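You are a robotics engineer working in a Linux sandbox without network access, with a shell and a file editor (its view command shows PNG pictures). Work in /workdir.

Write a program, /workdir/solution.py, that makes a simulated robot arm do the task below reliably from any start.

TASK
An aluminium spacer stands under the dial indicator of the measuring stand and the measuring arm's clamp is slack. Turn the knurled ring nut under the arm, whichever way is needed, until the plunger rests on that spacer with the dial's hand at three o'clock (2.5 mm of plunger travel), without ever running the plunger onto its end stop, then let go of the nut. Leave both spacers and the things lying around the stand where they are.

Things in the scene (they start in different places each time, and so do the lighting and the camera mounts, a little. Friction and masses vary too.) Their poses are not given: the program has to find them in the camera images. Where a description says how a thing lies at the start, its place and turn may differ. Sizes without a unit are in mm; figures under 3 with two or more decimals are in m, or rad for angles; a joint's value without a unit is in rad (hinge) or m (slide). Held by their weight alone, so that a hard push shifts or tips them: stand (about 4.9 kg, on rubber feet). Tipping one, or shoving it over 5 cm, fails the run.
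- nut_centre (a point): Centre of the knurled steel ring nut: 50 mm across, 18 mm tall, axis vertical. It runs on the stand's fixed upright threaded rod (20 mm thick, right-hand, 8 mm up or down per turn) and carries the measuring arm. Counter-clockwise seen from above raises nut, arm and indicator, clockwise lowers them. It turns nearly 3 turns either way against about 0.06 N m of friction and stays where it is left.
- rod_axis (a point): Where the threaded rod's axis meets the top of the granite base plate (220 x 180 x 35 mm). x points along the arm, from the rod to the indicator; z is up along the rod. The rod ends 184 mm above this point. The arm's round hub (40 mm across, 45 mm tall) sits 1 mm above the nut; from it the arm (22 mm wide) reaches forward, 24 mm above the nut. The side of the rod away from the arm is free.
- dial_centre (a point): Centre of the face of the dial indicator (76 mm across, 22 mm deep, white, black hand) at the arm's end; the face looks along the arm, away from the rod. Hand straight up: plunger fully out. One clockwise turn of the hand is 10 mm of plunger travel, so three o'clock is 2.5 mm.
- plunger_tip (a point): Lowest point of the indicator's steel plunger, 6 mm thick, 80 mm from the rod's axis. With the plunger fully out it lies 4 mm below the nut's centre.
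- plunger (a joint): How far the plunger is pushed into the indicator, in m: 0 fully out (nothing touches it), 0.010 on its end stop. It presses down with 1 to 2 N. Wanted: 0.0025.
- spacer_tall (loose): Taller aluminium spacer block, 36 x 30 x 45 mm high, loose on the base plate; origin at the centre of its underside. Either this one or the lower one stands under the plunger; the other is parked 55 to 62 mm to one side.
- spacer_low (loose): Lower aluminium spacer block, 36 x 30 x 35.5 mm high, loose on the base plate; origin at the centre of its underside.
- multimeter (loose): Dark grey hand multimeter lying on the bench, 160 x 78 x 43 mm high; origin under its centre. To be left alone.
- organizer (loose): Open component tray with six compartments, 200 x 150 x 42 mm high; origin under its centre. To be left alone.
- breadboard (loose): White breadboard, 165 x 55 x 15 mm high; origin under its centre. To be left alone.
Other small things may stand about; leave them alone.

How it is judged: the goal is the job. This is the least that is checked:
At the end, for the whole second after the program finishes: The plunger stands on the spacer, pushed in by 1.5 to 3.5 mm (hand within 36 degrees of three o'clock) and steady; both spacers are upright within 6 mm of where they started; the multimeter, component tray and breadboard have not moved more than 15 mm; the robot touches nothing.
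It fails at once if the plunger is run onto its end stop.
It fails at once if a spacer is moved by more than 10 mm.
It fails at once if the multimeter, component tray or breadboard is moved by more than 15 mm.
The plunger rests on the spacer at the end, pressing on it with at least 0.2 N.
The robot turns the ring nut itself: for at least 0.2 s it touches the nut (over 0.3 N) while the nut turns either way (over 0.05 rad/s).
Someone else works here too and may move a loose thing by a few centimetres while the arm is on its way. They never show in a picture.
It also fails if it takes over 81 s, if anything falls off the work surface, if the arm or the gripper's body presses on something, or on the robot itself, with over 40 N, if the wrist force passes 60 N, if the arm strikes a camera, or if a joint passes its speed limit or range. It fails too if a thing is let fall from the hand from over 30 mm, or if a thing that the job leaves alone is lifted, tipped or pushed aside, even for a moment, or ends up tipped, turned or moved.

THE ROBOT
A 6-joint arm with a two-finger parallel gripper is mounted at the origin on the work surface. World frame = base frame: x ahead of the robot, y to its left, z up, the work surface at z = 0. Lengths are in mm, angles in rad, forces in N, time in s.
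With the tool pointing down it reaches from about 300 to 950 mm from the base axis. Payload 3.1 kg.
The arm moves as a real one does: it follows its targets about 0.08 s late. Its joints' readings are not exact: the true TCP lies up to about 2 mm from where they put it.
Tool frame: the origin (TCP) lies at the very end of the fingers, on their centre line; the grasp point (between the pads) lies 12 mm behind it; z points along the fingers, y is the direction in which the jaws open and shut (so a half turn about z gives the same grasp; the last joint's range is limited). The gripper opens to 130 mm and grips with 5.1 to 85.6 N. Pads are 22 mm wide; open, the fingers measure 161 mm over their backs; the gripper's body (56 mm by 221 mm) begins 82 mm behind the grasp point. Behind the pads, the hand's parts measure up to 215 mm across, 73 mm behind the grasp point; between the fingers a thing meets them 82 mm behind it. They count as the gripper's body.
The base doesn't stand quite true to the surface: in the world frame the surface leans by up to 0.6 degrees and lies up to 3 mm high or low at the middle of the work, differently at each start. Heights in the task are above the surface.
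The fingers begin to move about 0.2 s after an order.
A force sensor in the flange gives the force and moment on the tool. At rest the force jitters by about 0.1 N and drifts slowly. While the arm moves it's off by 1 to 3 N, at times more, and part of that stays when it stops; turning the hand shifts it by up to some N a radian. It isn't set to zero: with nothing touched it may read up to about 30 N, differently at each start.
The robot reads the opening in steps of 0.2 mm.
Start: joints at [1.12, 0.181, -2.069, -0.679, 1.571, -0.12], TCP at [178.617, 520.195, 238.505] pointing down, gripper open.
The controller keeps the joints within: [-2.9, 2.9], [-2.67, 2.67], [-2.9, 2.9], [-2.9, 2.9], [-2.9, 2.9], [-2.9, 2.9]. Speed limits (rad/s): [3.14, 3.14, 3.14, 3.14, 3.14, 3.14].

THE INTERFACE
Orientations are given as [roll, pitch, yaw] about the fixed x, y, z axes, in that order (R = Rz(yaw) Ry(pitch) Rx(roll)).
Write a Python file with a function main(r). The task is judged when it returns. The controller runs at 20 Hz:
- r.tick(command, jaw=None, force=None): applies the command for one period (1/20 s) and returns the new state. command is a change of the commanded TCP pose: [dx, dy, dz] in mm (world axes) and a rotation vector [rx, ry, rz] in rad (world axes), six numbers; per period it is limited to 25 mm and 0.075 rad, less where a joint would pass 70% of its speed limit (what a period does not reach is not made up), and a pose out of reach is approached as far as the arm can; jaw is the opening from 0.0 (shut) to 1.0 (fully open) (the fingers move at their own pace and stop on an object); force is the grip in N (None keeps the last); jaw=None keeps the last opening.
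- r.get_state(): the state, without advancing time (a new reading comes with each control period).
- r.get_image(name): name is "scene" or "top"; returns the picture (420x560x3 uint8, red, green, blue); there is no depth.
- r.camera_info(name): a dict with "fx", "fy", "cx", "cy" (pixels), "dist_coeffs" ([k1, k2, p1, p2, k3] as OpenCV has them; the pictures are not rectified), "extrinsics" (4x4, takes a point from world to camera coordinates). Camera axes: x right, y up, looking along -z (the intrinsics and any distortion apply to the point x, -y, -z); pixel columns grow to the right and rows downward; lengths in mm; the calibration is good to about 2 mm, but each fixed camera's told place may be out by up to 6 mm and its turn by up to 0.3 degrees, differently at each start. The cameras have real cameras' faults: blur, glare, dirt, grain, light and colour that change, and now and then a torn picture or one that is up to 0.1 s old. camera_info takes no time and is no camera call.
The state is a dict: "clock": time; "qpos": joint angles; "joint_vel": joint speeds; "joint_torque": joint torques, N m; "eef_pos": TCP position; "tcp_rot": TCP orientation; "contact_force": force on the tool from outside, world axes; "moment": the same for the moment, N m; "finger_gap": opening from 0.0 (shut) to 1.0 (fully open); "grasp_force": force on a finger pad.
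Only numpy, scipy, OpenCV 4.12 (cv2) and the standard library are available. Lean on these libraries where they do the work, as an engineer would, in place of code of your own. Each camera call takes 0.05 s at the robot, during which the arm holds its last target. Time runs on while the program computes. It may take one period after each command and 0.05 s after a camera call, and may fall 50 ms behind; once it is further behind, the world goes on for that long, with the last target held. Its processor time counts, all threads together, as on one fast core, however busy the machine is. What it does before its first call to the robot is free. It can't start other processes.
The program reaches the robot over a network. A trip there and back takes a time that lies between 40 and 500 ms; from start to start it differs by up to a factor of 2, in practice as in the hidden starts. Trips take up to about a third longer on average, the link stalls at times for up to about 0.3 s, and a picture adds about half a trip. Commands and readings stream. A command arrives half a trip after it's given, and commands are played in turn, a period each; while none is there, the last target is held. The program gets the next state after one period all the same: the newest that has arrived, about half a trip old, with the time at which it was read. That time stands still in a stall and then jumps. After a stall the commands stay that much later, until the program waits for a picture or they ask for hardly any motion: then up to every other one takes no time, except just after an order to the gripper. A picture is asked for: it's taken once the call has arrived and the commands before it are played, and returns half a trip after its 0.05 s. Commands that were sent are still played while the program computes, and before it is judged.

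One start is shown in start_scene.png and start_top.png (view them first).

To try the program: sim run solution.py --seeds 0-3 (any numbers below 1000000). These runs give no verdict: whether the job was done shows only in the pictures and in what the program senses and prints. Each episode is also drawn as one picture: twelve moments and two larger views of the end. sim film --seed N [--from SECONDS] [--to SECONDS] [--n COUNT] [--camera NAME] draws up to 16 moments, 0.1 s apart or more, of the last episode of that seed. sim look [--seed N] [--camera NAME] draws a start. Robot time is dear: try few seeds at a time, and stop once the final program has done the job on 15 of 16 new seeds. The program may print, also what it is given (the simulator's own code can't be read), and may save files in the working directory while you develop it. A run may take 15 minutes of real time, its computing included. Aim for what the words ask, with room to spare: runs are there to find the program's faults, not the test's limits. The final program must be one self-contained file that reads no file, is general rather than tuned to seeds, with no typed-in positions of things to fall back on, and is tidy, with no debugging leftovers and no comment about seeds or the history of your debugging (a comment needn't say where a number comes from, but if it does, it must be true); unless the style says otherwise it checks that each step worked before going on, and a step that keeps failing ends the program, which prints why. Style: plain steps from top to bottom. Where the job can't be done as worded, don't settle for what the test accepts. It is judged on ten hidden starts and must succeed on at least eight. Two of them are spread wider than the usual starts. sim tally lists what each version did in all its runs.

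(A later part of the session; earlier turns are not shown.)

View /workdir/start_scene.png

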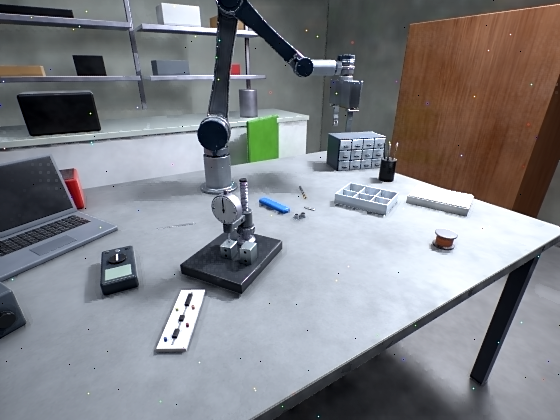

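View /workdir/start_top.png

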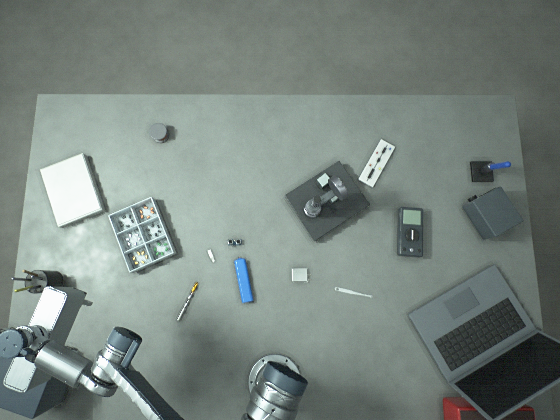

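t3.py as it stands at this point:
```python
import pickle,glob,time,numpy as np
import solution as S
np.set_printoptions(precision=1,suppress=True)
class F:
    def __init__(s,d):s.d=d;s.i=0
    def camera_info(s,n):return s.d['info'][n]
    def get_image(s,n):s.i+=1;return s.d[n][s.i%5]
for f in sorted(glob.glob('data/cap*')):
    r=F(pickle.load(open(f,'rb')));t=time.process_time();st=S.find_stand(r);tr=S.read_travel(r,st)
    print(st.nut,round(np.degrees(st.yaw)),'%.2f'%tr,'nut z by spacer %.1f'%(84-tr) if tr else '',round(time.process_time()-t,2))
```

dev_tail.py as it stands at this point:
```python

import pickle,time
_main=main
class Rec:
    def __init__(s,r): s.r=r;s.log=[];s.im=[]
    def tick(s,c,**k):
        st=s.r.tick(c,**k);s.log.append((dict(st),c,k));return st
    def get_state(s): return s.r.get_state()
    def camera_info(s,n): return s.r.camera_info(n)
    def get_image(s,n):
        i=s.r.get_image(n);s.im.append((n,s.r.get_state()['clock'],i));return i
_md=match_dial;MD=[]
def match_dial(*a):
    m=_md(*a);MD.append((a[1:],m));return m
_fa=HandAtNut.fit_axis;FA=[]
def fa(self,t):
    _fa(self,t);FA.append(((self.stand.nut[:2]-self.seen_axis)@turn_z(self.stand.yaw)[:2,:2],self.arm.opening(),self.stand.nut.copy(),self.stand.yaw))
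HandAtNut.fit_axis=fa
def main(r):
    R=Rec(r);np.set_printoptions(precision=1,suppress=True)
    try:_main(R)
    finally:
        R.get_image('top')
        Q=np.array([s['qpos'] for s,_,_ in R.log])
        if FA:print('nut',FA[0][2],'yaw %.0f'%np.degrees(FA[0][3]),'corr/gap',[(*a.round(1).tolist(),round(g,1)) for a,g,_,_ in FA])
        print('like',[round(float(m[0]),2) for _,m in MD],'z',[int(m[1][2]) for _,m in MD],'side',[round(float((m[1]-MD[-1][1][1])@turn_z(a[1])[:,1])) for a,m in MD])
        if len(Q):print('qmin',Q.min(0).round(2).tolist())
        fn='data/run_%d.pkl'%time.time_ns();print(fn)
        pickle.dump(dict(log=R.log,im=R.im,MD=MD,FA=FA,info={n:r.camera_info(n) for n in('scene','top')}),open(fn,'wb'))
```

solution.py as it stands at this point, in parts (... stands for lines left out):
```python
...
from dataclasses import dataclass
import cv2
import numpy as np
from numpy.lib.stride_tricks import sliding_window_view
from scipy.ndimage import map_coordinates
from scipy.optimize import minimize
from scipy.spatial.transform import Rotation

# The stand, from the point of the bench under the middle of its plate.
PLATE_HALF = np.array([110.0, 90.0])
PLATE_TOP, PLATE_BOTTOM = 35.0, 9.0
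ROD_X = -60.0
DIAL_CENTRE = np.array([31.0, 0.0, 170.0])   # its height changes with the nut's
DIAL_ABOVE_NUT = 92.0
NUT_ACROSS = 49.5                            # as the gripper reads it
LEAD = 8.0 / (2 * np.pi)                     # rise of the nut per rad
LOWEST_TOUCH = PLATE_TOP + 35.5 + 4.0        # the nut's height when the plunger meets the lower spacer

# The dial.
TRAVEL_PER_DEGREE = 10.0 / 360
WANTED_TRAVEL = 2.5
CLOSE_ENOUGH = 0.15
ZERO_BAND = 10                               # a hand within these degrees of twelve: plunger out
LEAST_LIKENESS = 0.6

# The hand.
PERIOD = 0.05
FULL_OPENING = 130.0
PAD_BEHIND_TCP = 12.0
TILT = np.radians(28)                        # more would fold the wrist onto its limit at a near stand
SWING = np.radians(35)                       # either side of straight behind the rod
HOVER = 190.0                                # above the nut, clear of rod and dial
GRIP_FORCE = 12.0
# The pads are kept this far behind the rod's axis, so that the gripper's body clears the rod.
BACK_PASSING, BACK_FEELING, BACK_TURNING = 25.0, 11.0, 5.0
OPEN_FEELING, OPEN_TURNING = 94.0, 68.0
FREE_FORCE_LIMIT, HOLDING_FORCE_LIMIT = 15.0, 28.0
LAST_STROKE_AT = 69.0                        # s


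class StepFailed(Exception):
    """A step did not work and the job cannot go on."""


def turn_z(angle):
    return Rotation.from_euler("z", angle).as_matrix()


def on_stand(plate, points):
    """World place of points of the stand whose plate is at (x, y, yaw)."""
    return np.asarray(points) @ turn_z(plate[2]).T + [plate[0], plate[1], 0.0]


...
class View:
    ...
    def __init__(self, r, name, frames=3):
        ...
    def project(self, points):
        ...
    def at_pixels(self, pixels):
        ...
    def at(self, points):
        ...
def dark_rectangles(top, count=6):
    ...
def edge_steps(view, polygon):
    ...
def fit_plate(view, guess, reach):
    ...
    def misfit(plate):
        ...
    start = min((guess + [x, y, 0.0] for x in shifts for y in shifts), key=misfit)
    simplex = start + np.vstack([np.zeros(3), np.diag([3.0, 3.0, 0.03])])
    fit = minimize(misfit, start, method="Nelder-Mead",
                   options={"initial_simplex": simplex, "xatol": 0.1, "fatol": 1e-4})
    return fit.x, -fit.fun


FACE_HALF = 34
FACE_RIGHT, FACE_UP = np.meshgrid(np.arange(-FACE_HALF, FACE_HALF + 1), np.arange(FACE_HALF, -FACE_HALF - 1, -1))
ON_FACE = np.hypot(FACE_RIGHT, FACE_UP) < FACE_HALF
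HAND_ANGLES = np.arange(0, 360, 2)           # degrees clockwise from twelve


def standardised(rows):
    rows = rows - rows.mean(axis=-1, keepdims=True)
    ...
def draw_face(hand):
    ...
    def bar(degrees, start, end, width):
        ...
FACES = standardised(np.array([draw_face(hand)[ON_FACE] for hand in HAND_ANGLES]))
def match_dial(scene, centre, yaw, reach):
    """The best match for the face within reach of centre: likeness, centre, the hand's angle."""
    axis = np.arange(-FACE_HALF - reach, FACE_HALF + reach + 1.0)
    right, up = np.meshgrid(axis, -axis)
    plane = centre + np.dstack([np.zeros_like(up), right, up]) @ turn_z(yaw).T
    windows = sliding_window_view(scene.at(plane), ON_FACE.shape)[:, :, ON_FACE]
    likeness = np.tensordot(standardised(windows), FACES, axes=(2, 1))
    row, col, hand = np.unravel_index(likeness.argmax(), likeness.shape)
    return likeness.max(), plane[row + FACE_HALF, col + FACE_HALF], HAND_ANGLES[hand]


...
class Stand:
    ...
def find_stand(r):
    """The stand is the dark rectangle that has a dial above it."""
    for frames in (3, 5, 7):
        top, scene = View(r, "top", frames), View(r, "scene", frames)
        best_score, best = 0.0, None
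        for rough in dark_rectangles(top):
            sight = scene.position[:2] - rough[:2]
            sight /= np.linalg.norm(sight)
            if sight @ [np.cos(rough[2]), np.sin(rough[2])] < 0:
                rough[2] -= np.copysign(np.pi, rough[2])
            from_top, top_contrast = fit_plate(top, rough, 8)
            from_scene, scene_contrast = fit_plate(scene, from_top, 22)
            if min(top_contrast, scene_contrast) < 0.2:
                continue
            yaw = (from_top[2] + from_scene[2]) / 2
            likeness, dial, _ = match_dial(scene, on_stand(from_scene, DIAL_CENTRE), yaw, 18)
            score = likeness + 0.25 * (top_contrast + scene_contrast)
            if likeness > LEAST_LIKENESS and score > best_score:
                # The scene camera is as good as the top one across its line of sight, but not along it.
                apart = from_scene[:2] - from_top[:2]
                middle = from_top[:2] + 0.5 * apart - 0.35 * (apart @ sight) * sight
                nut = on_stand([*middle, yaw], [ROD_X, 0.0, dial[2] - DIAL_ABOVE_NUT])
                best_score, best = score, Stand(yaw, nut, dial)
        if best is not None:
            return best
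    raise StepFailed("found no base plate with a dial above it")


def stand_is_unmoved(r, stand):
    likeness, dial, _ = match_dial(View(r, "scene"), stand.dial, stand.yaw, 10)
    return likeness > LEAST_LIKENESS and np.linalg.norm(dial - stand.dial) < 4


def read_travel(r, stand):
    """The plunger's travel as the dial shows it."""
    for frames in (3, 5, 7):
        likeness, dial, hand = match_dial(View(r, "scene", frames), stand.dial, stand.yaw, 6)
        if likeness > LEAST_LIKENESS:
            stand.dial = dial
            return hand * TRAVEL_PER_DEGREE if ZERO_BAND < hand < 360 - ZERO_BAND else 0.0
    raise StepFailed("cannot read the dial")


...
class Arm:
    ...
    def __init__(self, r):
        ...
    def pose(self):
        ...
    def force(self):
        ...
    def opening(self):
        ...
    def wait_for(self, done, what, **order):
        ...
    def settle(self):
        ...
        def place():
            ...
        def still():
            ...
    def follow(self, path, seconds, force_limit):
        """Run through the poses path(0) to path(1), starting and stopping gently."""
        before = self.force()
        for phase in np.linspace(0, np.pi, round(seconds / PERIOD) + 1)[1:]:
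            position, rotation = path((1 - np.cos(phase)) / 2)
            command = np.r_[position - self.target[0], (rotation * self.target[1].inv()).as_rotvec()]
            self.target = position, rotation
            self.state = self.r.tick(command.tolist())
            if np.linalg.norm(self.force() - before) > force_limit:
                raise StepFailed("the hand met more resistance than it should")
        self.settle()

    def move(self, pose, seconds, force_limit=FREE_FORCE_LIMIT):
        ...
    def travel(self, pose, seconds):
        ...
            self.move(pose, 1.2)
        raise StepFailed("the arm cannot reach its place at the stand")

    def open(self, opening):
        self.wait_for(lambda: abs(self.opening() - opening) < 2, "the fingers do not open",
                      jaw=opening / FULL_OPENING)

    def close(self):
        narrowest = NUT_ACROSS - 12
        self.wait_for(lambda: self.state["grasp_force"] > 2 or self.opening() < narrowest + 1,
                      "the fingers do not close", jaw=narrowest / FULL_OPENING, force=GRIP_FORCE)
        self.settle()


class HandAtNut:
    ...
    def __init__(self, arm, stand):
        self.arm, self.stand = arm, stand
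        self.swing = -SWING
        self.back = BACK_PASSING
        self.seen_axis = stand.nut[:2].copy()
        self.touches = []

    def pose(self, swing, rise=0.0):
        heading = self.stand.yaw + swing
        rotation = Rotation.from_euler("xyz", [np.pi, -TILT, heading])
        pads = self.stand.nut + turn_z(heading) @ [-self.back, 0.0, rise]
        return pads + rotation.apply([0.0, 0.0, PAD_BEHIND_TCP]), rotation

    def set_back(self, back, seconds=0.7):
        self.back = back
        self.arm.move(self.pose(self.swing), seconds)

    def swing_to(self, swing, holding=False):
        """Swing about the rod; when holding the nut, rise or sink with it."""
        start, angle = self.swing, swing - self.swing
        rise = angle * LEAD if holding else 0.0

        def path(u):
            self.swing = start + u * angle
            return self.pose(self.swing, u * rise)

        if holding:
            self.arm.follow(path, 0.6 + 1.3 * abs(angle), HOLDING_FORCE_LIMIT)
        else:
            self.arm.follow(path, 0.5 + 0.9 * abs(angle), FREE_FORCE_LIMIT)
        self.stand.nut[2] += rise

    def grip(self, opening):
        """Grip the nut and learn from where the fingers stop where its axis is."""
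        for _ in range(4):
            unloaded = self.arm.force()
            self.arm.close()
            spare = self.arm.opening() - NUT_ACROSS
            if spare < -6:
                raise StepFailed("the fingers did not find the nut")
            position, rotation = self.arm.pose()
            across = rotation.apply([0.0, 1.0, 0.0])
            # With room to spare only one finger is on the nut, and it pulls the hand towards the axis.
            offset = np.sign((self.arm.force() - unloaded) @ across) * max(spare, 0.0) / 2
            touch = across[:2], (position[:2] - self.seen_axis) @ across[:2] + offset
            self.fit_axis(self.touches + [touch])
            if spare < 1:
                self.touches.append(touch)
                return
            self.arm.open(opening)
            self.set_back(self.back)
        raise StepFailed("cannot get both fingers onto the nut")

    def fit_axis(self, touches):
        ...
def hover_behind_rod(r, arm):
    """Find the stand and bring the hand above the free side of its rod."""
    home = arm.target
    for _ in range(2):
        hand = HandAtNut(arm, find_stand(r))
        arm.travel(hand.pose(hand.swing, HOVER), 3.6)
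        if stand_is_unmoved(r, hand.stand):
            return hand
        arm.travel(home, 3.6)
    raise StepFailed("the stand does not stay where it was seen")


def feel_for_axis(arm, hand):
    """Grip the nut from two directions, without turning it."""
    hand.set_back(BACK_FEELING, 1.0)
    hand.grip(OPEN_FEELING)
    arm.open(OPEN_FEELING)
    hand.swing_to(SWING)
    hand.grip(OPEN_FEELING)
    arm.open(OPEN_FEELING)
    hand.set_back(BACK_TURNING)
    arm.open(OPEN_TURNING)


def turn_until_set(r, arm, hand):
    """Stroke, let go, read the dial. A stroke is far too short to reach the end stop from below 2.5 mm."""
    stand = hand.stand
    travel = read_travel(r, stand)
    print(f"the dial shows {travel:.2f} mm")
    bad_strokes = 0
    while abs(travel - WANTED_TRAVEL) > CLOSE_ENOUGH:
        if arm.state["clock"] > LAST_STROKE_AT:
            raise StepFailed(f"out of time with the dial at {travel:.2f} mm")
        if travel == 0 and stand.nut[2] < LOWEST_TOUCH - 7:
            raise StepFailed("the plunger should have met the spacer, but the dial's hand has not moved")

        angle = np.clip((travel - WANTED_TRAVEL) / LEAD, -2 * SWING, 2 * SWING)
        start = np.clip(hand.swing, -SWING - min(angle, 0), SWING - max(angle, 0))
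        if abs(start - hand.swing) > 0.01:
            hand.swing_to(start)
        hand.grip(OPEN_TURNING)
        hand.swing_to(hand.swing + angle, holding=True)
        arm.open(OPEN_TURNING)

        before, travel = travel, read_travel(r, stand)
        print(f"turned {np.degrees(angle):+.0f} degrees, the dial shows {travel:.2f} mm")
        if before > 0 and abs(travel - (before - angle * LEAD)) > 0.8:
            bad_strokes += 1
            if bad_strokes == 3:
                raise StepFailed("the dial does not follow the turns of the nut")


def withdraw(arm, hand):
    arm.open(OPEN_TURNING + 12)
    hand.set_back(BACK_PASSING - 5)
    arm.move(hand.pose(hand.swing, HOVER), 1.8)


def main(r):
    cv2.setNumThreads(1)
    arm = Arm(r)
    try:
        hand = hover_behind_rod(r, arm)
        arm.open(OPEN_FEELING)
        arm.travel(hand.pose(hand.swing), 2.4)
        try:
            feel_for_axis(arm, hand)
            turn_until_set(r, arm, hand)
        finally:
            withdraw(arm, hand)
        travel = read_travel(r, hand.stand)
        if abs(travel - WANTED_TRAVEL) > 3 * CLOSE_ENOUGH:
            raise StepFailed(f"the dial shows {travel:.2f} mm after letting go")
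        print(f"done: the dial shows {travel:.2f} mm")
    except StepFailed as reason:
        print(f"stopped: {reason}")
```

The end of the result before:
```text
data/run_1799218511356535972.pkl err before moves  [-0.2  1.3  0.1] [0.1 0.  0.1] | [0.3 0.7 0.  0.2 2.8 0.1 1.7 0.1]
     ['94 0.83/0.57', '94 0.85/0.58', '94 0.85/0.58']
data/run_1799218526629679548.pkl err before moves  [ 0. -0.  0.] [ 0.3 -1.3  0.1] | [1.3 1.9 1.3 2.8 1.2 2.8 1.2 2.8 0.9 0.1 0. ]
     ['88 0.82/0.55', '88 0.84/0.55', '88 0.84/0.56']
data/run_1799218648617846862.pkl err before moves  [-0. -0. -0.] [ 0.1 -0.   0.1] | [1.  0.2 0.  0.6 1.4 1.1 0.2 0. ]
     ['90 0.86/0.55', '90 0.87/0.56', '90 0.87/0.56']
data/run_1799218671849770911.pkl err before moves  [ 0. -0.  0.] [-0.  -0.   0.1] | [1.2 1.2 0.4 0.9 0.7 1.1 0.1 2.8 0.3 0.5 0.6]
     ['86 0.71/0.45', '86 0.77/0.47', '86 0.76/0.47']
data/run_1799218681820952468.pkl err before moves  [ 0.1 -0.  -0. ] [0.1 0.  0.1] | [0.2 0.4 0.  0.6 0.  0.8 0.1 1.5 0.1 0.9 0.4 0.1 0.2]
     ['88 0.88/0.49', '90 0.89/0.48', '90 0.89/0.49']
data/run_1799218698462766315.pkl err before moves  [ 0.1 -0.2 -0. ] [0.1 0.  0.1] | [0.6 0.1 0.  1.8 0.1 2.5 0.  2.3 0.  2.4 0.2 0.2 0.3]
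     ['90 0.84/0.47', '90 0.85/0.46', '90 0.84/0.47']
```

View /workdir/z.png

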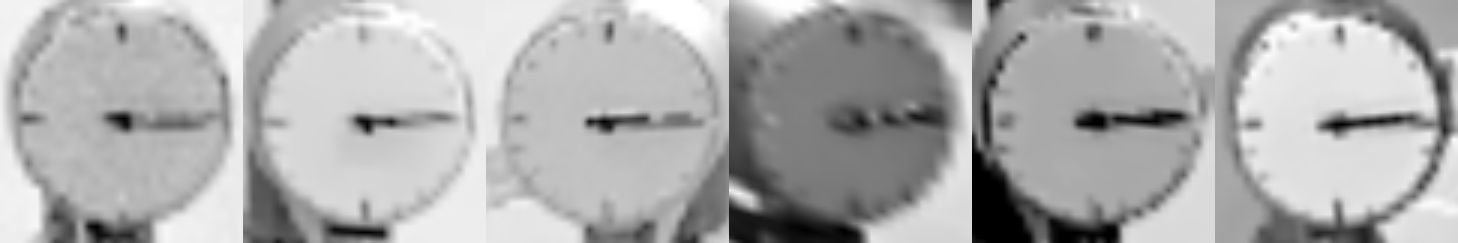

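```bash
cd /workdir; python3 - <<'E'
s=open('solution.py').read()
def rep(a,b):
    global s
    assert s.count(a)==1,a
    s=s.replace(a,b)
rep("LEAST_LIKENESS = 0.6\n","LEAST_LIKENESS, LEAST_LEAD = 0.5, 0.1        # the best match, and its lead over other hand angles\n")
rep("GRIP_FORCE = 12.0\n","FEELING_GRIP, TURNING_GRIP = 7.0, 12.0       # N, too little to drag the stand\n")
rep("25.0, 11.0, 5.0","25.0, 9.0, 5.0")
rep("FREE_FORCE_LIMIT, HOLDING_FORCE_LIMIT = 15.0, 28.0\n","FREE_FORCE_LIMIT, HOLDING_FORCE_LIMIT = 15.0, 26.0\nSENSOR_SHIFT = 12.0                          # N per rad that turning the hand may add to the reading\n")
rep('''cannot go on."""
''','''cannot go on."""


class Blocked(StepFailed):
    """A move was cut short by the force on the hand."""
''')
rep('''"""The best match for the face within reach of centre: likeness, centre, the hand's angle."""''',
    '''"""The face within reach of centre: (likeness, centre, the hand's angle), or None if unclear."""''')
rep('''    likeness = np.tensordot(standardised(windows), FACES, axes=(2, 1))
    row, col, hand = np.unravel_index(likeness.argmax(), likeness.shape)
    return likeness.max(), plane''','''    windows = np.minimum(windows, np.median(windows, axis=2, keepdims=True))    # cuts off glints
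    likeness = np.tensordot(standardised(windows), FACES, axes=(2, 1))
    row, col, hand = np.unravel_index(likeness.argmax(), likeness.shape)
    elsewhere = np.abs((HAND_ANGLES - HAND_ANGLES[hand] + 180) % 360 - 180) > 25
    if likeness.max() < max(LEAST_LIKENESS, likeness[:, :, elsewhere].max() + LEAST_LEAD):
        return None
    return likeness.max(), plane''')
rep('''            likeness, dial, _ = match_dial(scene, on_stand(from_scene, DIAL_CENTRE), yaw, 18)
''','''            match = match_dial(scene, on_stand(from_scene, DIAL_CENTRE), yaw, 18)
            if match is None:
                continue
            likeness, dial, _ = match
''')
rep("if likeness > LEAST_LIKENESS and score > best_score:","if score > best_score:")
rep('''    likeness, dial, _ = match_dial(View(r, "scene"), stand.dial, stand.yaw, 10)
    return likeness > LEAST_LIKENESS and np.linalg.norm(dial - stand.dial) < 4
''','''    match = match_dial(View(r, "scene"), stand.dial, stand.yaw, 10)
    return match is not None and np.linalg.norm(match[1] - stand.dial) < 5
''')
rep('''        likeness, dial, hand = match_dial(View(r, "scene", frames), stand.dial, stand.yaw, 6)
        if likeness > LEAST_LIKENESS:
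            stand.dial = dial
''','''        match = match_dial(View(r, "scene", frames), stand.dial, stand.yaw, 6)
        if match is not None:
            _, stand.dial, hand = match
''')
rep("        before = self.force()\n        for phase","        first_force, first_rotation = self.force(), self.target[1]\n        for phase")
rep('''            if np.linalg.norm(self.force() - before) > force_limit:
                raise StepFailed(''','''            turned = (rotation * first_rotation.inv()).magnitude()
            if np.linalg.norm(self.force() - first_force) > force_limit + SENSOR_SHIFT * turned:
                raise Blocked(''')
rep("    def close(self):","    def close(self, force):")
rep("force=GRIP_FORCE","force=force")
rep('''        start, angle = self.swing, swing - self.swing
        rise = angle * LEAD if holding else 0.0

        def path(u):
            self.swing = start + u * angle
            return self.pose(self.swing, u * rise)
''','''        start, angle, height = self.swing, swing - self.swing, self.stand.nut[2]

        def path(u):
            self.swing = start + u * angle
            if holding:
                self.stand.nut[2] = height + u * angle * LEAD
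            return self.pose()
''')
rep("        self.stand.nut[2] += rise\n","")
rep('''    def pose(self, swing, rise=0.0):
        heading = self.stand.yaw + swing''','''    def pose(self, rise=0.0):
        heading = self.stand.yaw + self.swing''')
rep("self.arm.move(self.pose(self.swing), seconds)","self.arm.move(self.pose(), seconds)")
rep("def grip(self, opening):","def grip(self, force, opening):")
rep("self.arm.close()","self.arm.close(force)")
s=s.replace("hand.grip(OPEN_FEELING)","hand.grip(FEELING_GRIP, OPEN_FEELING)")
rep("arm.travel(hand.pose(hand.swing, HOVER), 3.6)","arm.travel(hand.pose(HOVER), 3.6)")
rep('''        hand.grip(OPEN_TURNING)
        hand.swing_to(hand.swing + angle, holding=True)
        arm.open(OPEN_TURNING)
''','''        hand.grip(TURNING_GRIP, OPEN_TURNING)
        blocked = False
        try:
            hand.swing_to(start + angle, holding=True)
        except Blocked:
            blocked, angle = True, hand.swing - start
        arm.open(OPEN_TURNING)
''')
rep('''        if before > 0 and abs(travel - (before - angle * LEAD)) > 0.8:
            bad_strokes += 1
            if bad_strokes == 3:
                raise StepFailed("the dial does not follow the turns of the nut")
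''','''        slipped = before > 0 and abs(travel - (before - angle * LEAD)) > 0.8
        bad_strokes += blocked or slipped
        if bad_strokes == 3:
            raise StepFailed("the nut resists" if blocked else "the dial does not follow the nut")
''')
rep('''    arm.open(OPEN_TURNING + 12)
    hand.set_back(BACK_PASSING - 5)
    arm.move(hand.pose(hand.swing, HOVER), 1.8)
''','''    """Let go, draw back from the rod at the present height, and rise."""
    arm.open(OPEN_FEELING)
    hand.back = BACK_PASSING
    above, rotation = hand.pose(HOVER)
    arm.move((np.r_[above[:2], arm.target[0][2]], rotation), 0.8, HOLDING_FORCE_LIMIT)
    arm.move((above, rotation), 1.8, HOLDING_FORCE_LIMIT)
''')
rep('''        arm.travel(hand.pose(hand.swing), 2.4)
        try:
''','''        try:
            arm.travel(hand.pose(), 2.4)
''')
rep("OPEN_FEELING, OPEN_TURNING = 94.0, 68.0","OPEN_FEELING, OPEN_TURNING = 88.0, 68.0")
open('solution.py','w').write(s)
d=open('dev_tail.py').read()
d=d.replace("MD.append((a[1:],m));return m","(MD.append((a[1:],m)) if m else print('(no dial)'));return m")
open('dev_tail.py','w').write(d)
E
OMP_NUM_THREADS=1 python3 t3.py; mv data/run_* old/
cat solution.py dev_tail.py > dev.py; sim run dev.py --seeds 0 | grep -v drawn
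cat > inj.py <<'E'

_fs=find_stand
def find_stand(r):
    s=_fs(r); s.nut+=turn_z(s.yaw)@ERR; return s
E
(cat dev.py inj.py; echo "ERR=[9,-9,-4]") > dev_a.py; (cat dev.py inj.py; echo "ERR=[-9,-7,5]") > dev_b.py
sim run dev_a.py --seeds 10| grep -v drawn; sim run dev_b.py --seeds 7| grep -v drawn; python3 pl.py data/run_*
```

View /workdir/z.png

```text
[496.9 117.6  76. ] 8 0.00  3.86
[617.5  65.5  79. ] -22 0.00  1.05
[590.5 -98.8  80. ] -36 0.00  1.57
[592.9  71.7  78. ] -24 0.00  1.01
[633.2 -32.3  79. ] -33 0.00  1.56
[509.6  92.1  80. ] -32 5.56 nut z by spacer 78.4 1.26
[566.9  11.9  79. ] -56 0.00  1.28
[518.   38.2  76. ] -30 7.50 nut z by spacer 76.5 0.97
[ 572.6 -108.3   79. ] -41 5.44 nut z by spacer 78.6 1.54
[608.6  47.7  76. ] 3 7.72 nut z by spacer 76.3 1.38
[502.2 -71.5  77. ] -30 6.39 nut z by spacer 77.6 1.3
[582.7  54.1  78. ] -22 0.00  1.84
[620.3 198.2  80. ] -42 0.00  1.52
[588.8 -12.7  78. ] -18 0.00  0.99
seed 0: ran (42.27 s, 0.55 s of it while the program computed)
  peaks (forces smoothed over 0.04 s; joint_speed as a share of its limit): {'wrist_N': 16.28, 'joint_speed': 0.43}
  printed:
    the dial shows 0.00 mm
    turned -70 degrees, the dial shows 0.00 mm
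    turned -70 degrees, the dial shows 0.67 mm
    turned -70 degrees, the dial shows 2.22 mm
    turned -12 degrees, the dial shows 2.44 mm
    done: the dial shows 2.44 mm
    nut [590.3 -98.8  80. ] yaw -36 corr/gap [(-0.1, -0.2, 49.5), (-0.6, 0.2, 49.5), (-0.6, 0.2, 49.5), (-0.6, 0.2, 49.5), (-0.6, 0.2, 49.5), (-0.6, 0.2, 49.5)]
    like [0.66, 0.89, 0.88, 0.9, 0.9, 0.88, 0.89, 0.89, 0.91] z [183, 172, 172, 172, 170, 168, 167, 166, 166] side [509, 0, 0, 0, 0, 0, 0, 0, 0]
    qmin [-0.34, -0.05, -2.42, -2.21, 1.12, -0.29]
    data/run_1799218923991634631.pkl
1 run
seed 10: ran (40.71 s, 0.47 s of it while the program computed)
  peaks (forces smoothed over 0.04 s; joint_speed as a share of its limit): {'wrist_N': 14.22, 'joint_speed': 0.43}
  printed:
    the dial shows 0.00 mm
    turned -70 degrees, the dial shows 0.00 mm
    turned -70 degrees, the dial shows 0.83 mm
    turned -70 degrees, the dial shows 2.39 mm
    done: the dial shows 2.39 mm
    nut [588.4  42.9  74. ] yaw -22 corr/gap [(0.6, 0.8, 49.5), (-9.5, 7.8, 61.2), (-9.5, 7.9, 49.5), (-9.5, 7.9, 49.5), (-9.5, 7.9, 49.5), (-9.5, 7.9, 49.5)]
    like [0.88, 0.89, 0.89, 0.89, 0.91, 0.89, 0.88] z [170, 169, 170, 168, 167, 165, 165] side [0, 1, 0, 0, 1, 0, 0]
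    qmin [-0.11, 0.03, -2.46, -2.27, 1.12, -0.29]
    data/run_1799219008478522608.pkl
1 run
seed 7: ran (45.18 s, 0.58 s of it while the program computed)
  peaks (forces smoothed over 0.04 s; joint_speed as a share of its limit): {'wrist_N': 15.85, 'joint_speed': 0.45}
  printed:
    (no dial)
    the dial shows 0.00 mm
    turned -70 degrees, the dial shows 0.00 mm
    turned -70 degrees, the dial shows 0.00 mm
    turned -70 degrees, the dial shows 1.83 mm
    turned -30 degrees, the dial shows 2.44 mm
    done: the dial shows 2.44 mm
    nut [568.6  15.3  84. ] yaw -56 corr/gap [(7.2, 10.3, 72.5), (7.4, 10.6, 49.3), (9.7, 9.0, 49.5), (9.7, 9.0, 49.5), (9.7, 9.0, 49.5), (9.7, 9.0, 49.5), (9.7, 9.0, 49.5)]
    like [0.89, 0.89, 0.89, 0.9, 0.89, 0.9, 0.89, 0.89] z [171, 171, 172, 170, 168, 167, 166, 166] side [0, 0, 0, 0, 0, 0, 0, 0]
    qmin [-0.03, 0.01, -2.48, -2.23, 1.08, -0.12]
    data/run_1799219106991430969.pkl
1 run
```

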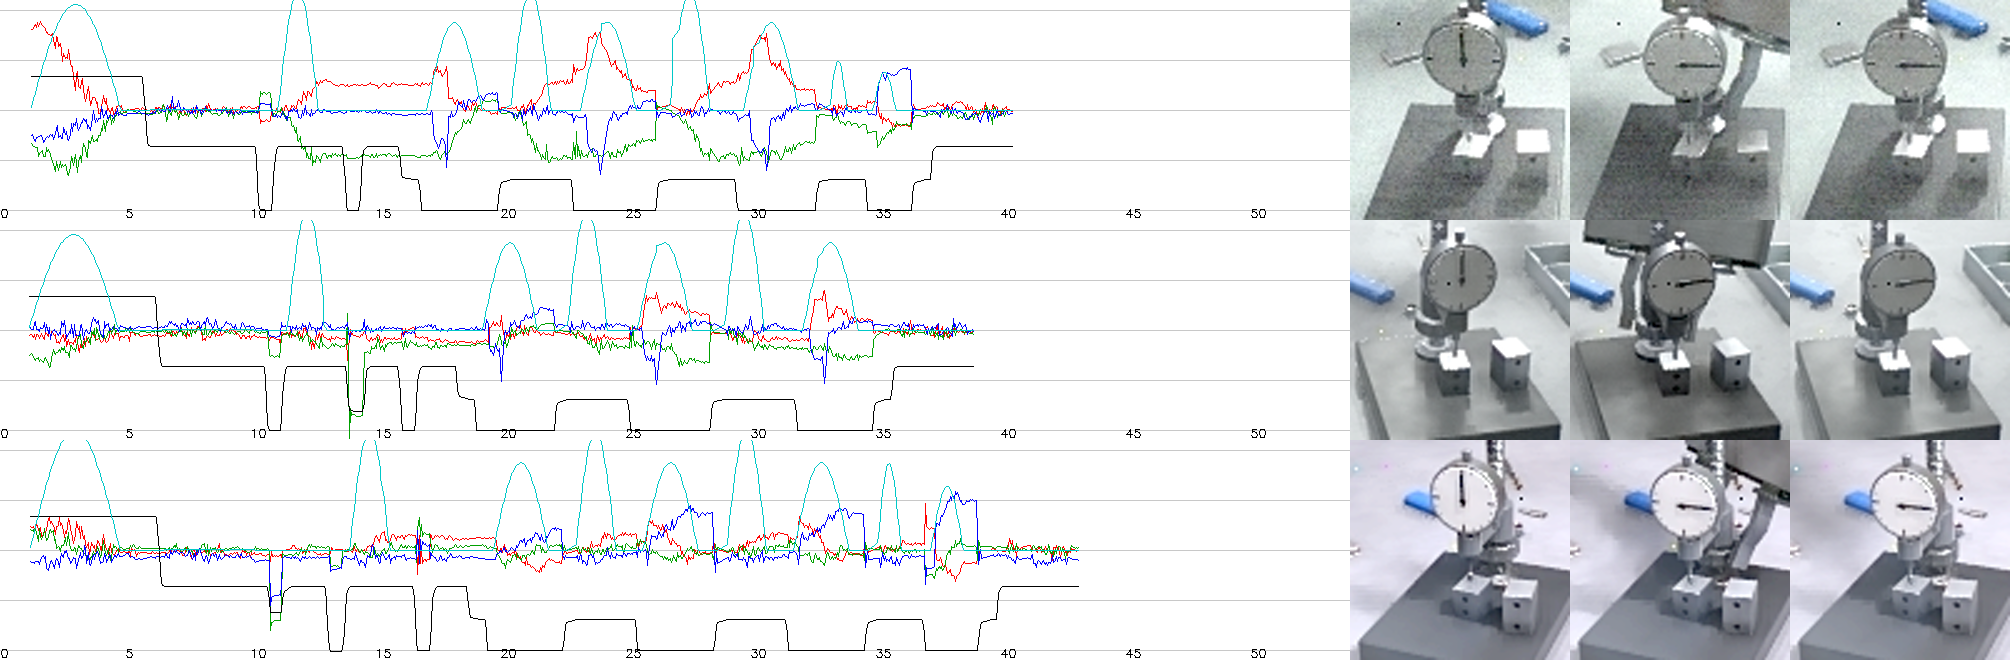

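```bash
cd /workdir; mv data/run_* old/; cat > t5.py <<'E'
import pickle,glob,time,numpy as np,sys
import solution as S
from solution import *
class F:
    def __init__(s,d):s.d=d;s.i=0
    def camera_info(s,n):return s.d['info'][n]
    def get_image(s,n):s.i+=1;return s.d[n][s.i%len(s.d[n])]
def darkness(view,plate):
    u=np.linspace(-1,1,15);rim=np.array([p for a in u for p in((a,1),(a,-1),(1,a),(-1,a))])
    at=lambda m:view.at(on_stand(plate,np.c_[rim*(PLATE_HALF+m),np.full(len(rim),PLATE_TOP)]))
    return np.median(at(30))-np.median(at(-20))
for f in sorted(glob.glob(sys.argv[1])):
    d=pickle.load(open(f,'rb'))
    if 'im' in d:
        for n in('top','scene'):d[n]=[i for m,_,i in d['im'] if m==n][:3]
    r=F(d);top,scene=View(r,'top'),View(r,'scene');o=[]
    for k,rough in enumerate(dark_rectangles(top)):
        sight=scene.position[:2]-rough[:2]
        if sight @ [np.cos(rough[2]), np.sin(rough[2])] < 0: rough[2]+=np.pi
        p,a=fit_plate(top,rough,8);q,b=fit_plate(scene,p,22)
        if min(a,b)<.17:continue
        m=match_dial(scene,on_stand(q,DIAL_CENTRE),p[2],18)
        o.append('#%d(%d,%d) c %.2f %.2f dark %.2f like %.2f'%(k,p[0],p[1],a,b,darkness(top,p),m[0] if m else 0))
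    print(' | '.join(o))
E
OMP_NUM_THREADS=1 python3 t5.py 'data/cap*'
```

```text
#0(556,129) c 0.39 0.51 dark 0.42 like 0.88 | #1(491,465) c 0.24 0.23 dark -0.04 like 0.00
#0(675,45) c 0.63 0.59 dark 0.53 like 0.90 | #1(517,417) c 0.58 0.47 dark 0.42 like 0.00
#0(532,395) c 0.52 0.42 dark 0.29 like 0.58 | #1(641,-134) c 0.52 0.70 dark 0.57 like 0.91
#0(518,411) c 0.61 0.34 dark 0.51 like 0.00 | #1(645,46) c 0.57 0.68 dark 0.52 like 0.87
#0(683,-66) c 0.65 0.82 dark 0.52 like 0.91
#0(560,61) c 0.43 0.74 dark 0.50 like 0.87 | #1(486,397) c 0.41 0.50 dark 0.30 like 0.00
#0(535,405) c 0.40 0.38 dark 0.49 like 0.00 | #1(600,-38) c 0.50 0.82 dark 0.49 like 0.89
#0(567,7) c 0.75 0.80 dark 0.58 like 0.89 | #1(539,442) c 0.41 0.22 dark 0.08 like 0.00
#0(619,-146) c 0.48 0.77 dark 0.46 like 0.91 | #1(580,393) c 0.27 0.43 dark -0.01 like 0.00 | #2(647,-226) c 0.17 0.22 dark 0.31 like 0.00
#0(668,50) c 0.69 0.75 dark 0.58 like 0.87 | #4(1029,519) c 0.21 0.20 dark 0.48 like 0.00
#0(553,-100) c 0.46 0.85 dark 0.34 like 0.90 | #1(507,439) c 0.19 0.28 dark 0.07 like 0.00
#0(636,28) c 0.56 0.58 dark 0.56 like 0.88
#0(663,159) c 0.56 0.65 dark 0.53 like 0.86 | #1(571,415) c 0.41 0.18 dark 0.15 like 0.54
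#0(647,-29) c 0.69 0.66 dark 0.55 like 0.92
```

```bash
cd /workdir; python3 - <<'E'
s=open('t5.py').read()
a=s.index('def darkness');b=s.index('for f in sorted')
s=s[:a]+'''def darkness(view,plate):
    x,y=np.meshgrid(np.arange(-100,101,5.),np.arange(-80,81,5.))
    v=view.at(on_stand(plate,np.dstack([x,y,np.full_like(x,PLATE_TOP)])))
    return np.median(np.hypot(*np.gradient(v)))
'''+s[b:]
open('t5.py','w').write(s.replace('dark %.2f','rough %.3f'))
E
OMP_NUM_THREADS=1 python3 t5.py 'data/cap*'
```

```text
#0(556,129) c 0.39 0.51 rough 0.026 like 0.88 | #1(491,465) c 0.24 0.23 rough 0.106 like 0.00
#0(675,45) c 0.63 0.59 rough 0.069 like 0.90 | #1(517,417) c 0.58 0.47 rough 0.160 like 0.00
#0(532,395) c 0.52 0.42 rough 0.126 like 0.58 | #1(641,-134) c 0.52 0.70 rough 0.033 like 0.91
#0(518,411) c 0.61 0.34 rough 0.136 like 0.00 | #1(645,46) c 0.57 0.68 rough 0.039 like 0.87
#0(683,-66) c 0.65 0.82 rough 0.024 like 0.91
#0(560,61) c 0.43 0.74 rough 0.027 like 0.87 | #1(486,397) c 0.41 0.50 rough 0.104 like 0.00
#0(535,405) c 0.40 0.38 rough 0.141 like 0.00 | #1(600,-38) c 0.50 0.82 rough 0.030 like 0.89
#0(567,7) c 0.75 0.80 rough 0.029 like 0.89 | #1(539,442) c 0.41 0.22 rough 0.146 like 0.00
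#0(619,-146) c 0.48 0.77 rough 0.056 like 0.91 | #1(580,393) c 0.27 0.43 rough 0.081 like 0.00 | #2(647,-226) c 0.17 0.22 rough 0.058 like 0.00
#0(668,50) c 0.69 0.75 rough 0.059 like 0.87 | #4(1029,519) c 0.21 0.20 rough 0.053 like 0.00
#0(553,-100) c 0.46 0.85 rough 0.019 like 0.90 | #1(507,439) c 0.19 0.28 rough 0.060 like 0.00
#0(636,28) c 0.56 0.58 rough 0.034 like 0.88
#0(663,159) c 0.56 0.65 rough 0.022 like 0.86 | #1(571,415) c 0.41 0.18 rough 0.113 like 0.54
#0(647,-29) c 0.69 0.66 rough 0.051 like 0.92
```

```bash
cd /workdir; python3 - <<'E'
s=open('solution.py').read()
def rep(a,b):
    global s
    assert s.count(a)==1,a
    s=s.replace(a,b)
rep('''FACE_HALF = 34
''','''def roughness(view, plate):
    """Typical change in brightness over 5 mm of the plate: small for stone, large for clutter."""
    x, y = np.meshgrid(*(np.arange(10 - half, half - 5, 5.0) for half in PLATE_HALF))
    surface = view.at(on_stand(plate, np.dstack([x, y, np.full_like(x, PLATE_TOP)])))
    return np.median(np.hypot(*np.gradient(surface)))


FACE_HALF = 34
''')
rep("0.25 * (top_contrast + scene_contrast)","0.25 * (top_contrast + scene_contrast) - 2 * roughness(top, from_top)")
rep("is the dark rectangle that","is the plain dark rectangle that")
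rep("best_score, best = 0.0, None","best_score, best = LEAST_STAND_SCORE, None")
rep("DIAL_ABOVE_NUT = 92.0\n","DIAL_ABOVE_NUT = 92.0\nLEAST_STAND_SCORE = 0.7\n")
rep("LAST_STROKE_AT = 69.0 ","LAST_STROKE_AT = 67.0 ")
rep("            if sight @ [np.cos(rough[2]), np.sin(rough[2])] < 0:\n","            if sight @ [np.cos(rough[2]), np.sin(rough[2])] < 0:    # a readable dial faces the camera\n")
open('solution.py','w').write(s)
E
OMP_NUM_THREADS=1 python3 t3.py | head -14; sed -n '175,500p' solution.py; sim run solution.py --seeds 100-105
```

```text
[496.9 117.6  76. ] 8 0.00  3.28
[617.5  65.5  79. ] -22 0.00  2.5
[590.5 -98.8  80. ] -36 0.00  2.63
[592.9  71.7  78. ] -24 0.00  2.19
[633.2 -32.3  79. ] -33 0.00  2.01
[509.6  92.1  80. ] -32 5.56 nut z by spacer 78.4 2.55
[566.9  11.9  79. ] -56 0.00  1.97
[518.   38.2  76. ] -30 7.50 nut z by spacer 76.5 1.8
[ 572.6 -108.3   79. ] -41 5.44 nut z by spacer 78.6 2.89
[608.6  47.7  76. ] 3 7.72 nut z by spacer 76.3 3.02
[502.2 -71.5  77. ] -30 6.39 nut z by spacer 77.6 2.22
[582.7  54.1  78. ] -22 0.00  2.11
[620.3 198.2  80. ] -42 0.00  2.46
[588.8 -12.7  78. ] -18 0.00  1.55
    def bar(degrees, start, end, width):
        sin, cos = np.sin(np.radians(degrees)), np.cos(np.radians(degrees))
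        along, beside = FACE_RIGHT * sin + FACE_UP * cos, FACE_RIGHT * cos - FACE_UP * sin
        return np.clip(np.min([width / 2 - np.abs(beside), along - start, end - along], axis=0) + 0.5, 0, 1)

    marks = [0.7 * bar(degrees, 26, 34, 2.5) for degrees in (0, 90, 180, 270)]
    ink = np.max(marks + [np.hypot(FACE_RIGHT, FACE_UP) < 4, bar(hand, -6, 31, 3)], axis=0)
    return cv2.GaussianBlur(-ink.astype(np.float32), (0, 0), 1.5)


FACES = standardised(np.array([draw_face(hand)[ON_FACE] for hand in HAND_ANGLES]))


def match_dial(scene, centre, yaw, reach):
    """The face within reach of centre: (likeness, centre, the hand's angle), or None if unclear."""
    axis = np.arange(-FACE_HALF - reach, FACE_HALF + reach + 1.0)
    right, up = np.meshgrid(axis, -axis)
    plane = centre + np.dstack([np.zeros_like(up), right, up]) @ turn_z(yaw).T
    windows = sliding_window_view(scene.at(plane), ON_FACE.shape)[:, :, ON_FACE]
    windows = np.minimum(windows, np.median(windows, axis=2, keepdims=True))    # cuts off glints
    likeness = np.tensordot(standardised(windows), FACES, axes=(2, 1))
    row, col, hand = np.unravel_index(likeness.argmax(), likeness.shape)
    elsewhere = np.abs((HAND_ANGLES - HAND_ANGLES[hand] + 180) % 360 - 180) > 25
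    if likeness.max() < max(LEAST_LIKENESS, likeness[:, :, elsewhere].max() + LEAST_LEAD):
        return None
    return likeness.max(), plane[row + FACE_HALF, col + FACE_HALF], HAND_ANGLES[hand]


@dataclass
class Stand:
    yaw: float
    nut: np.ndarray      # the nut's centre, where the robot must go
    dial: np.ndarray     # the dial's centre, where the scene camera sees it


def find_stand(r):
    """The stand is the plain dark rectangle that has a dial above it."""
    for frames in (3, 5, 7):
        top, scene = View(r, "top", frames), View(r, "scene", frames)
        best_score, best = LEAST_STAND_SCORE, None
        for rough in dark_rectangles(top):
            sight = scene.position[:2] - rough[:2]
            sight /= np.linalg.norm(sight)
            if sight @ [np.cos(rough[2]), np.sin(rough[2])] < 0:    # a readable dial faces the camera
                rough[2] -= np.copysign(np.pi, rough[2])
            from_top, top_contrast = fit_plate(top, rough, 8)
            from_scene, scene_contrast = fit_plate(scene, from_top, 22)
            if min(top_contrast, scene_contrast) < 0.2:
                continue
            yaw = (from_top[2] + from_scene[2]) / 2
            match = match_dial(scene, on_stand(from_scene, DIAL_CENTRE), yaw, 18)
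            if match is None:
                continue
            likeness, dial, _ = match
            score = likeness + 0.25 * (top_contrast + scene_contrast) - 2 * roughness(top, from_top)
            if score > best_score:
                # The scene camera is as good as the top one across its line of sight, but not along it.
                apart = from_scene[:2] - from_top[:2]
                middle = from_top[:2] + 0.5 * apart - 0.35 * (apart @ sight) * sight
                nut = on_stand([*middle, yaw], [ROD_X, 0.0, dial[2] - DIAL_ABOVE_NUT])
                best_score, best = score, Stand(yaw, nut, dial)
        if best is not None:
            return best
    raise StepFailed("found no base plate with a dial above it")


def stand_is_unmoved(r, stand):
    match = match_dial(View(r, "scene"), stand.dial, stand.yaw, 10)
    return match is not None and np.linalg.norm(match[1] - stand.dial) < 5


def read_travel(r, stand):
    """The plunger's travel as the dial shows it."""
    for frames in (3, 5, 7):
        match = match_dial(View(r, "scene", frames), stand.dial, stand.yaw, 6)
        if match is not None:
            _, stand.dial, hand = match
            return hand * TRAVEL_PER_DEGREE if ZERO_BAND < hand < 360 - ZERO_BAND else 0.0
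    raise StepFailed("cannot read the dial")


# ---------------------------------------------------------------- moving

class Arm:
    """Smooth, force-guarded moves. A pose is (TCP position, Rotation)."""

    def __init__(self, r):
        self.r = r
        self.state = r.get_state()
        self.target = self.pose()

    def pose(self):
        return np.array(self.state["eef_pos"]), Rotation.from_euler("xyz", self.state["tcp_rot"])

    def force(self):
        return np.array(self.state["contact_force"])

    def opening(self):
        return self.state["finger_gap"] * FULL_OPENING

    def wait_for(self, done, what, **order):
        for _ in range(round(4.0 / PERIOD)):
            self.state = self.r.tick([0.0] * 6, **order)
            if done():
                return
            order = {}
        raise StepFailed(what)

    def settle(self):
        """Wait until hand and fingers have stood still for a moment, by the robot's own clock."""
        def place():
            position, rotation = self.pose()
            return np.r_[position, rotation.apply([0, 100, 0]), self.opening()]

        anchor, since = place(), self.state["clock"]

        def still():
            nonlocal anchor, since
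            if np.abs(place() - anchor).max() > 0.4:
                anchor, since = place(), self.state["clock"]
            return self.state["clock"] - since > 0.18

        self.wait_for(still, "the arm does not come to rest")

    def follow(self, path, seconds, force_limit):
        """Run through the poses path(0) to path(1), starting and stopping gently."""
        first_force, first_rotation = self.force(), self.target[1]
        for phase in np.linspace(0, np.pi, round(seconds / PERIOD) + 1)[1:]:
            position, rotation = path((1 - np.cos(phase)) / 2)
            command = np.r_[position - self.target[0], (rotation * self.target[1].inv()).as_rotvec()]
            self.target = position, rotation
            self.state = self.r.tick(command.tolist())
            turned = (rotation * first_rotation.inv()).magnitude()
            if np.linalg.norm(self.force() - first_force) > force_limit + SENSOR_SHIFT * turned:
                raise Blocked("the hand met more resistance than it should")
        self.settle()

    def move(self, pose, seconds, force_limit=FREE_FORCE_LIMIT):
        position, rotation = self.target
        shift, turn = pose[0] - position, (pose[1] * rotation.inv()).as_rotvec()
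        self.follow(lambda u: (position + u * shift, Rotation.from_rotvec(u * turn) * rotation),
                    seconds, force_limit)

    def travel(self, pose, seconds):
        """A long move through free space, after which the commanded pose is known anew."""
        self.move(pose, seconds)
        for _ in range(3):
            self.target = self.pose()
            missed_turn = (pose[1] * self.target[1].inv()).magnitude()
            if np.linalg.norm(pose[0] - self.target[0]) < 8 and missed_turn < 0.04:
                return
            self.move(pose, 1.2)
        raise StepFailed("the arm cannot reach its place at the stand")

    def open(self, opening):
        self.wait_for(lambda: abs(self.opening() - opening) < 2, "the fingers do not open",
                      jaw=opening / FULL_OPENING)

    def close(self, force):
        narrowest = NUT_ACROSS - 12
        self.wait_for(lambda: self.state["grasp_force"] > 2 or self.opening() < narrowest + 1,
                      "the fingers do not close", jaw=narrowest / FULL_OPENING, force=force)
        self.settle()


class HandAtNut:
    """The leaning hand at the nut. Its swing is its turn about the rod, 0 being straight behind it."""

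    def __init__(self, arm, stand):
        self.arm, self.stand = arm, stand
        self.swing = -SWING
        self.back = BACK_PASSING
        self.seen_axis = stand.nut[:2].copy()
        self.touches = []

    def pose(self, rise=0.0):
        heading = self.stand.yaw + self.swing
        rotation = Rotation.from_euler("xyz", [np.pi, -TILT, heading])
        pads = self.stand.nut + turn_z(heading) @ [-self.back, 0.0, rise]
        return pads + rotation.apply([0.0, 0.0, PAD_BEHIND_TCP]), rotation

    def set_back(self, back, seconds=0.7):
        self.back = back
        self.arm.move(self.pose(), seconds)

    def swing_to(self, swing, holding=False):
        """Swing about the rod; when holding the nut, rise or sink with it."""
        start, angle, height = self.swing, swing - self.swing, self.stand.nut[2]

        def path(u):
            self.swing = start + u * angle
            if holding:
                self.stand.nut[2] = height + u * angle * LEAD
            return self.pose()

        if holding:
            self.arm.follow(path, 0.6 + 1.3 * abs(angle), HOLDING_FORCE_LIMIT)
        else:
            self.arm.follow(path, 0.5 + 0.9 * abs(angle), FREE_FORCE_LIMIT)

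    def grip(self, force, opening):
        """Grip the nut and learn from where the fingers stop where its axis is."""
        for _ in range(4):
            unloaded = self.arm.force()
            self.arm.close(force)
            spare = self.arm.opening() - NUT_ACROSS
            if spare < -6:
                raise StepFailed("the fingers did not find the nut")
            position, rotation = self.arm.pose()
            across = rotation.apply([0.0, 1.0, 0.0])
            # With room to spare only one finger is on the nut, and it pulls the hand towards the axis.
            offset = np.sign((self.arm.force() - unloaded) @ across) * max(spare, 0.0) / 2
            touch = across[:2], (position[:2] - self.seen_axis) @ across[:2] + offset
            self.fit_axis(self.touches + [touch])
            if spare < 1:
                self.touches.append(touch)
                return
            self.arm.open(opening)
            self.set_back(self.back)
        raise StepFailed("cannot get both fingers onto the nut")

    def fit_axis(self, touches):
        """Each touch fixes the axis along the jaws; what they leave open stays as the cameras saw it."""
        directions, distances = zip(*touches)
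        correction = np.linalg.lstsq(np.array(directions), np.array(distances), rcond=0.15)[0]
        self.stand.nut[:2] = self.seen_axis + correction


# ---------------------------------------------------------------- the job

def hover_behind_rod(r, arm):
    """Find the stand and bring the hand above the free side of its rod."""
    home = arm.target
    for _ in range(2):
        hand = HandAtNut(arm, find_stand(r))
        arm.travel(hand.pose(HOVER), 3.6)
        if stand_is_unmoved(r, hand.stand):
            return hand
        arm.travel(home, 3.6)
    raise StepFailed("the stand does not stay where it was seen")


def feel_for_axis(arm, hand):
    """Grip the nut from two directions, without turning it."""
    hand.set_back(BACK_FEELING, 1.0)
    hand.grip(FEELING_GRIP, OPEN_FEELING)
    arm.open(OPEN_FEELING)
    hand.swing_to(SWING)
    hand.grip(FEELING_GRIP, OPEN_FEELING)
    arm.open(OPEN_FEELING)
    hand.set_back(BACK_TURNING)
    arm.open(OPEN_TURNING)


def turn_until_set(r, arm, hand):
    """Stroke, let go, read the dial. A stroke is far too short to reach the end stop from below 2.5 mm."""
    stand = hand.stand
    travel = read_travel(r, stand)
    print(f"the dial shows {travel:.2f} mm")
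    bad_strokes = 0
    while abs(travel - WANTED_TRAVEL) > CLOSE_ENOUGH:
        if arm.state["clock"] > LAST_STROKE_AT:
            raise StepFailed(f"out of time with the dial at {travel:.2f} mm")
        if travel == 0 and stand.nut[2] < LOWEST_TOUCH - 7:
            raise StepFailed("the plunger should have met the spacer, but the dial's hand has not moved")

        angle = np.clip((travel - WANTED_TRAVEL) / LEAD, -2 * SWING, 2 * SWING)
        start = np.clip(hand.swing, -SWING - min(angle, 0), SWING - max(angle, 0))
        if abs(start - hand.swing) > 0.01:
            hand.swing_to(start)
        hand.grip(TURNING_GRIP, OPEN_TURNING)
        blocked = False
        try:
            hand.swing_to(start + angle, holding=True)
        except Blocked:
            blocked, angle = True, hand.swing - start
        arm.open(OPEN_TURNING)

        before, travel = travel, read_travel(r, stand)
        print(f"turned {np.degrees(angle):+.0f} degrees, the dial shows {travel:.2f} mm")
        slipped = before > 0 and abs(travel - (before - angle * LEAD)) > 0.8
        bad_strokes += blocked or slipped
        if bad_strokes == 3:
            raise StepFailed("the nut resists" if blocked else "the dial does not follow the nut")


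def withdraw(arm, hand):
    """Let go, draw back from the rod at the present height, and rise."""
    arm.open(OPEN_FEELING)
    hand.back = BACK_PASSING
    above, rotation = hand.pose(HOVER)
    arm.move((np.r_[above[:2], arm.target[0][2]], rotation), 0.8, HOLDING_FORCE_LIMIT)
    arm.move((above, rotation), 1.8, HOLDING_FORCE_LIMIT)


def main(r):
    cv2.setNumThreads(1)
    arm = Arm(r)
    try:
        hand = hover_behind_rod(r, arm)
        arm.open(OPEN_FEELING)
        try:
            arm.travel(hand.pose(), 2.4)
            feel_for_axis(arm, hand)
            turn_until_set(r, arm, hand)
        finally:
            withdraw(arm, hand)
        travel = read_travel(r, hand.stand)
        if abs(travel - WANTED_TRAVEL) > 3 * CLOSE_ENOUGH:
            raise StepFailed(f"the dial shows {travel:.2f} mm after letting go")
        print(f"done: the dial shows {travel:.2f} mm")
    except StepFailed as reason:
        print(f"stopped: {reason}")
seed 100: ran (37.9 s, 0.57 s of it while the program computed)
  peaks (forces smoothed over 0.04 s; joint_speed as a share of its limit): {'wrist_N': 10.44, 'joint_speed': 0.45}
  printed:
    the dial shows 5.78 mm
    turned +70 degrees, the dial shows 4.22 mm
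    turned +70 degrees, the dial shows 2.72 mm
    turned +10 degrees, the dial shows 2.56 mm
    done: the dial shows 2.50 mm
seed 101: ran (42.52 s, 0.33 s of it while the program computed)
  peaks (forces smoothed over 0.04 s; joint_speed as a share of its limit): {'wrist_N': 16.37, 'joint_speed': 0.42}
  printed:
    the dial shows 0.00 mm
    turned -70 degrees, the dial shows 0.00 mm
    turned -70 degrees, the dial shows 0.00 mm
    turned -70 degrees, the dial shows 1.00 mm
    turned -68 degrees, the dial shows 2.50 mm
    done: the dial shows 2.50 mm
seed 102: ran (44.84 s, 0.62 s of it while the program computed)
  peaks (forces smoothed over 0.04 s; joint_speed as a share of its limit): {'wrist_N': 15.78, 'joint_speed': 0.46}
  printed:
    the dial shows 0.00 mm
    turned -70 degrees, the dial shows 0.00 mm
    turned -70 degrees, the dial shows 0.00 mm
    turned -70 degrees, the dial shows 1.78 mm
    turned -32 degrees, the dial shows 2.50 mm
    done: the dial shows 2.50 mm
seed 103: ran (39.89 s, 0.31 s of it while the program computed)
  peaks (forces smoothed over 0.04 s; joint_speed as a share of its limit): {'wrist_N': 11.45, 'joint_speed': 0.43}
  printed:
    the dial shows 6.94 mm
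    turned +70 degrees, the dial shows 5.39 mm
    turned +70 degrees, the dial shows 3.94 mm
    turned +65 degrees, the dial shows 2.44 mm
    done: the dial shows 2.44 mm
seed 104: ran (41.77 s, 0.68 s of it while the program computed)
  peaks (forces smoothed over 0.04 s; joint_speed as a share of its limit): {'wrist_N': 15.72, 'joint_speed': 0.45}
  printed:
    the dial shows 6.61 mm
    turned +70 degrees, the dial shows 5.11 mm
    turned +70 degrees, the dial shows 3.56 mm
    turned +47 degrees, the dial shows 2.56 mm
    done: the dial shows 2.56 mm
seed 105: ran (39.96 s, 0.28 s of it while the program computed)
  peaks (forces smoothed over 0.04 s; joint_speed as a share of its limit): {'wrist_N': 18.48, 'joint_speed': 0.43}
  printed:
    the dial shows 0.00 mm
    turned -70 degrees, the dial shows 0.00 mm
    turned -70 degrees, the dial shows 1.11 mm
    turned -62 degrees, the dial shows 2.50 mm
    done: the dial shows 2.50 mm
seed 100 drawn, picture: /workdir/pics/film_31_100.png
seed 101 drawn, picture: /workdir/pics/film_31_101.png
seed 102 drawn, picture: /workdir/pics/film_31_102.png
seed 103 drawn, picture: /workdir/pics/film_31_103.png
seed 104 drawn, picture: /workdir/pics/film_31_104.png
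seed 105 drawn, picture: /workdir/pics/film_31_105.png
6 run
```

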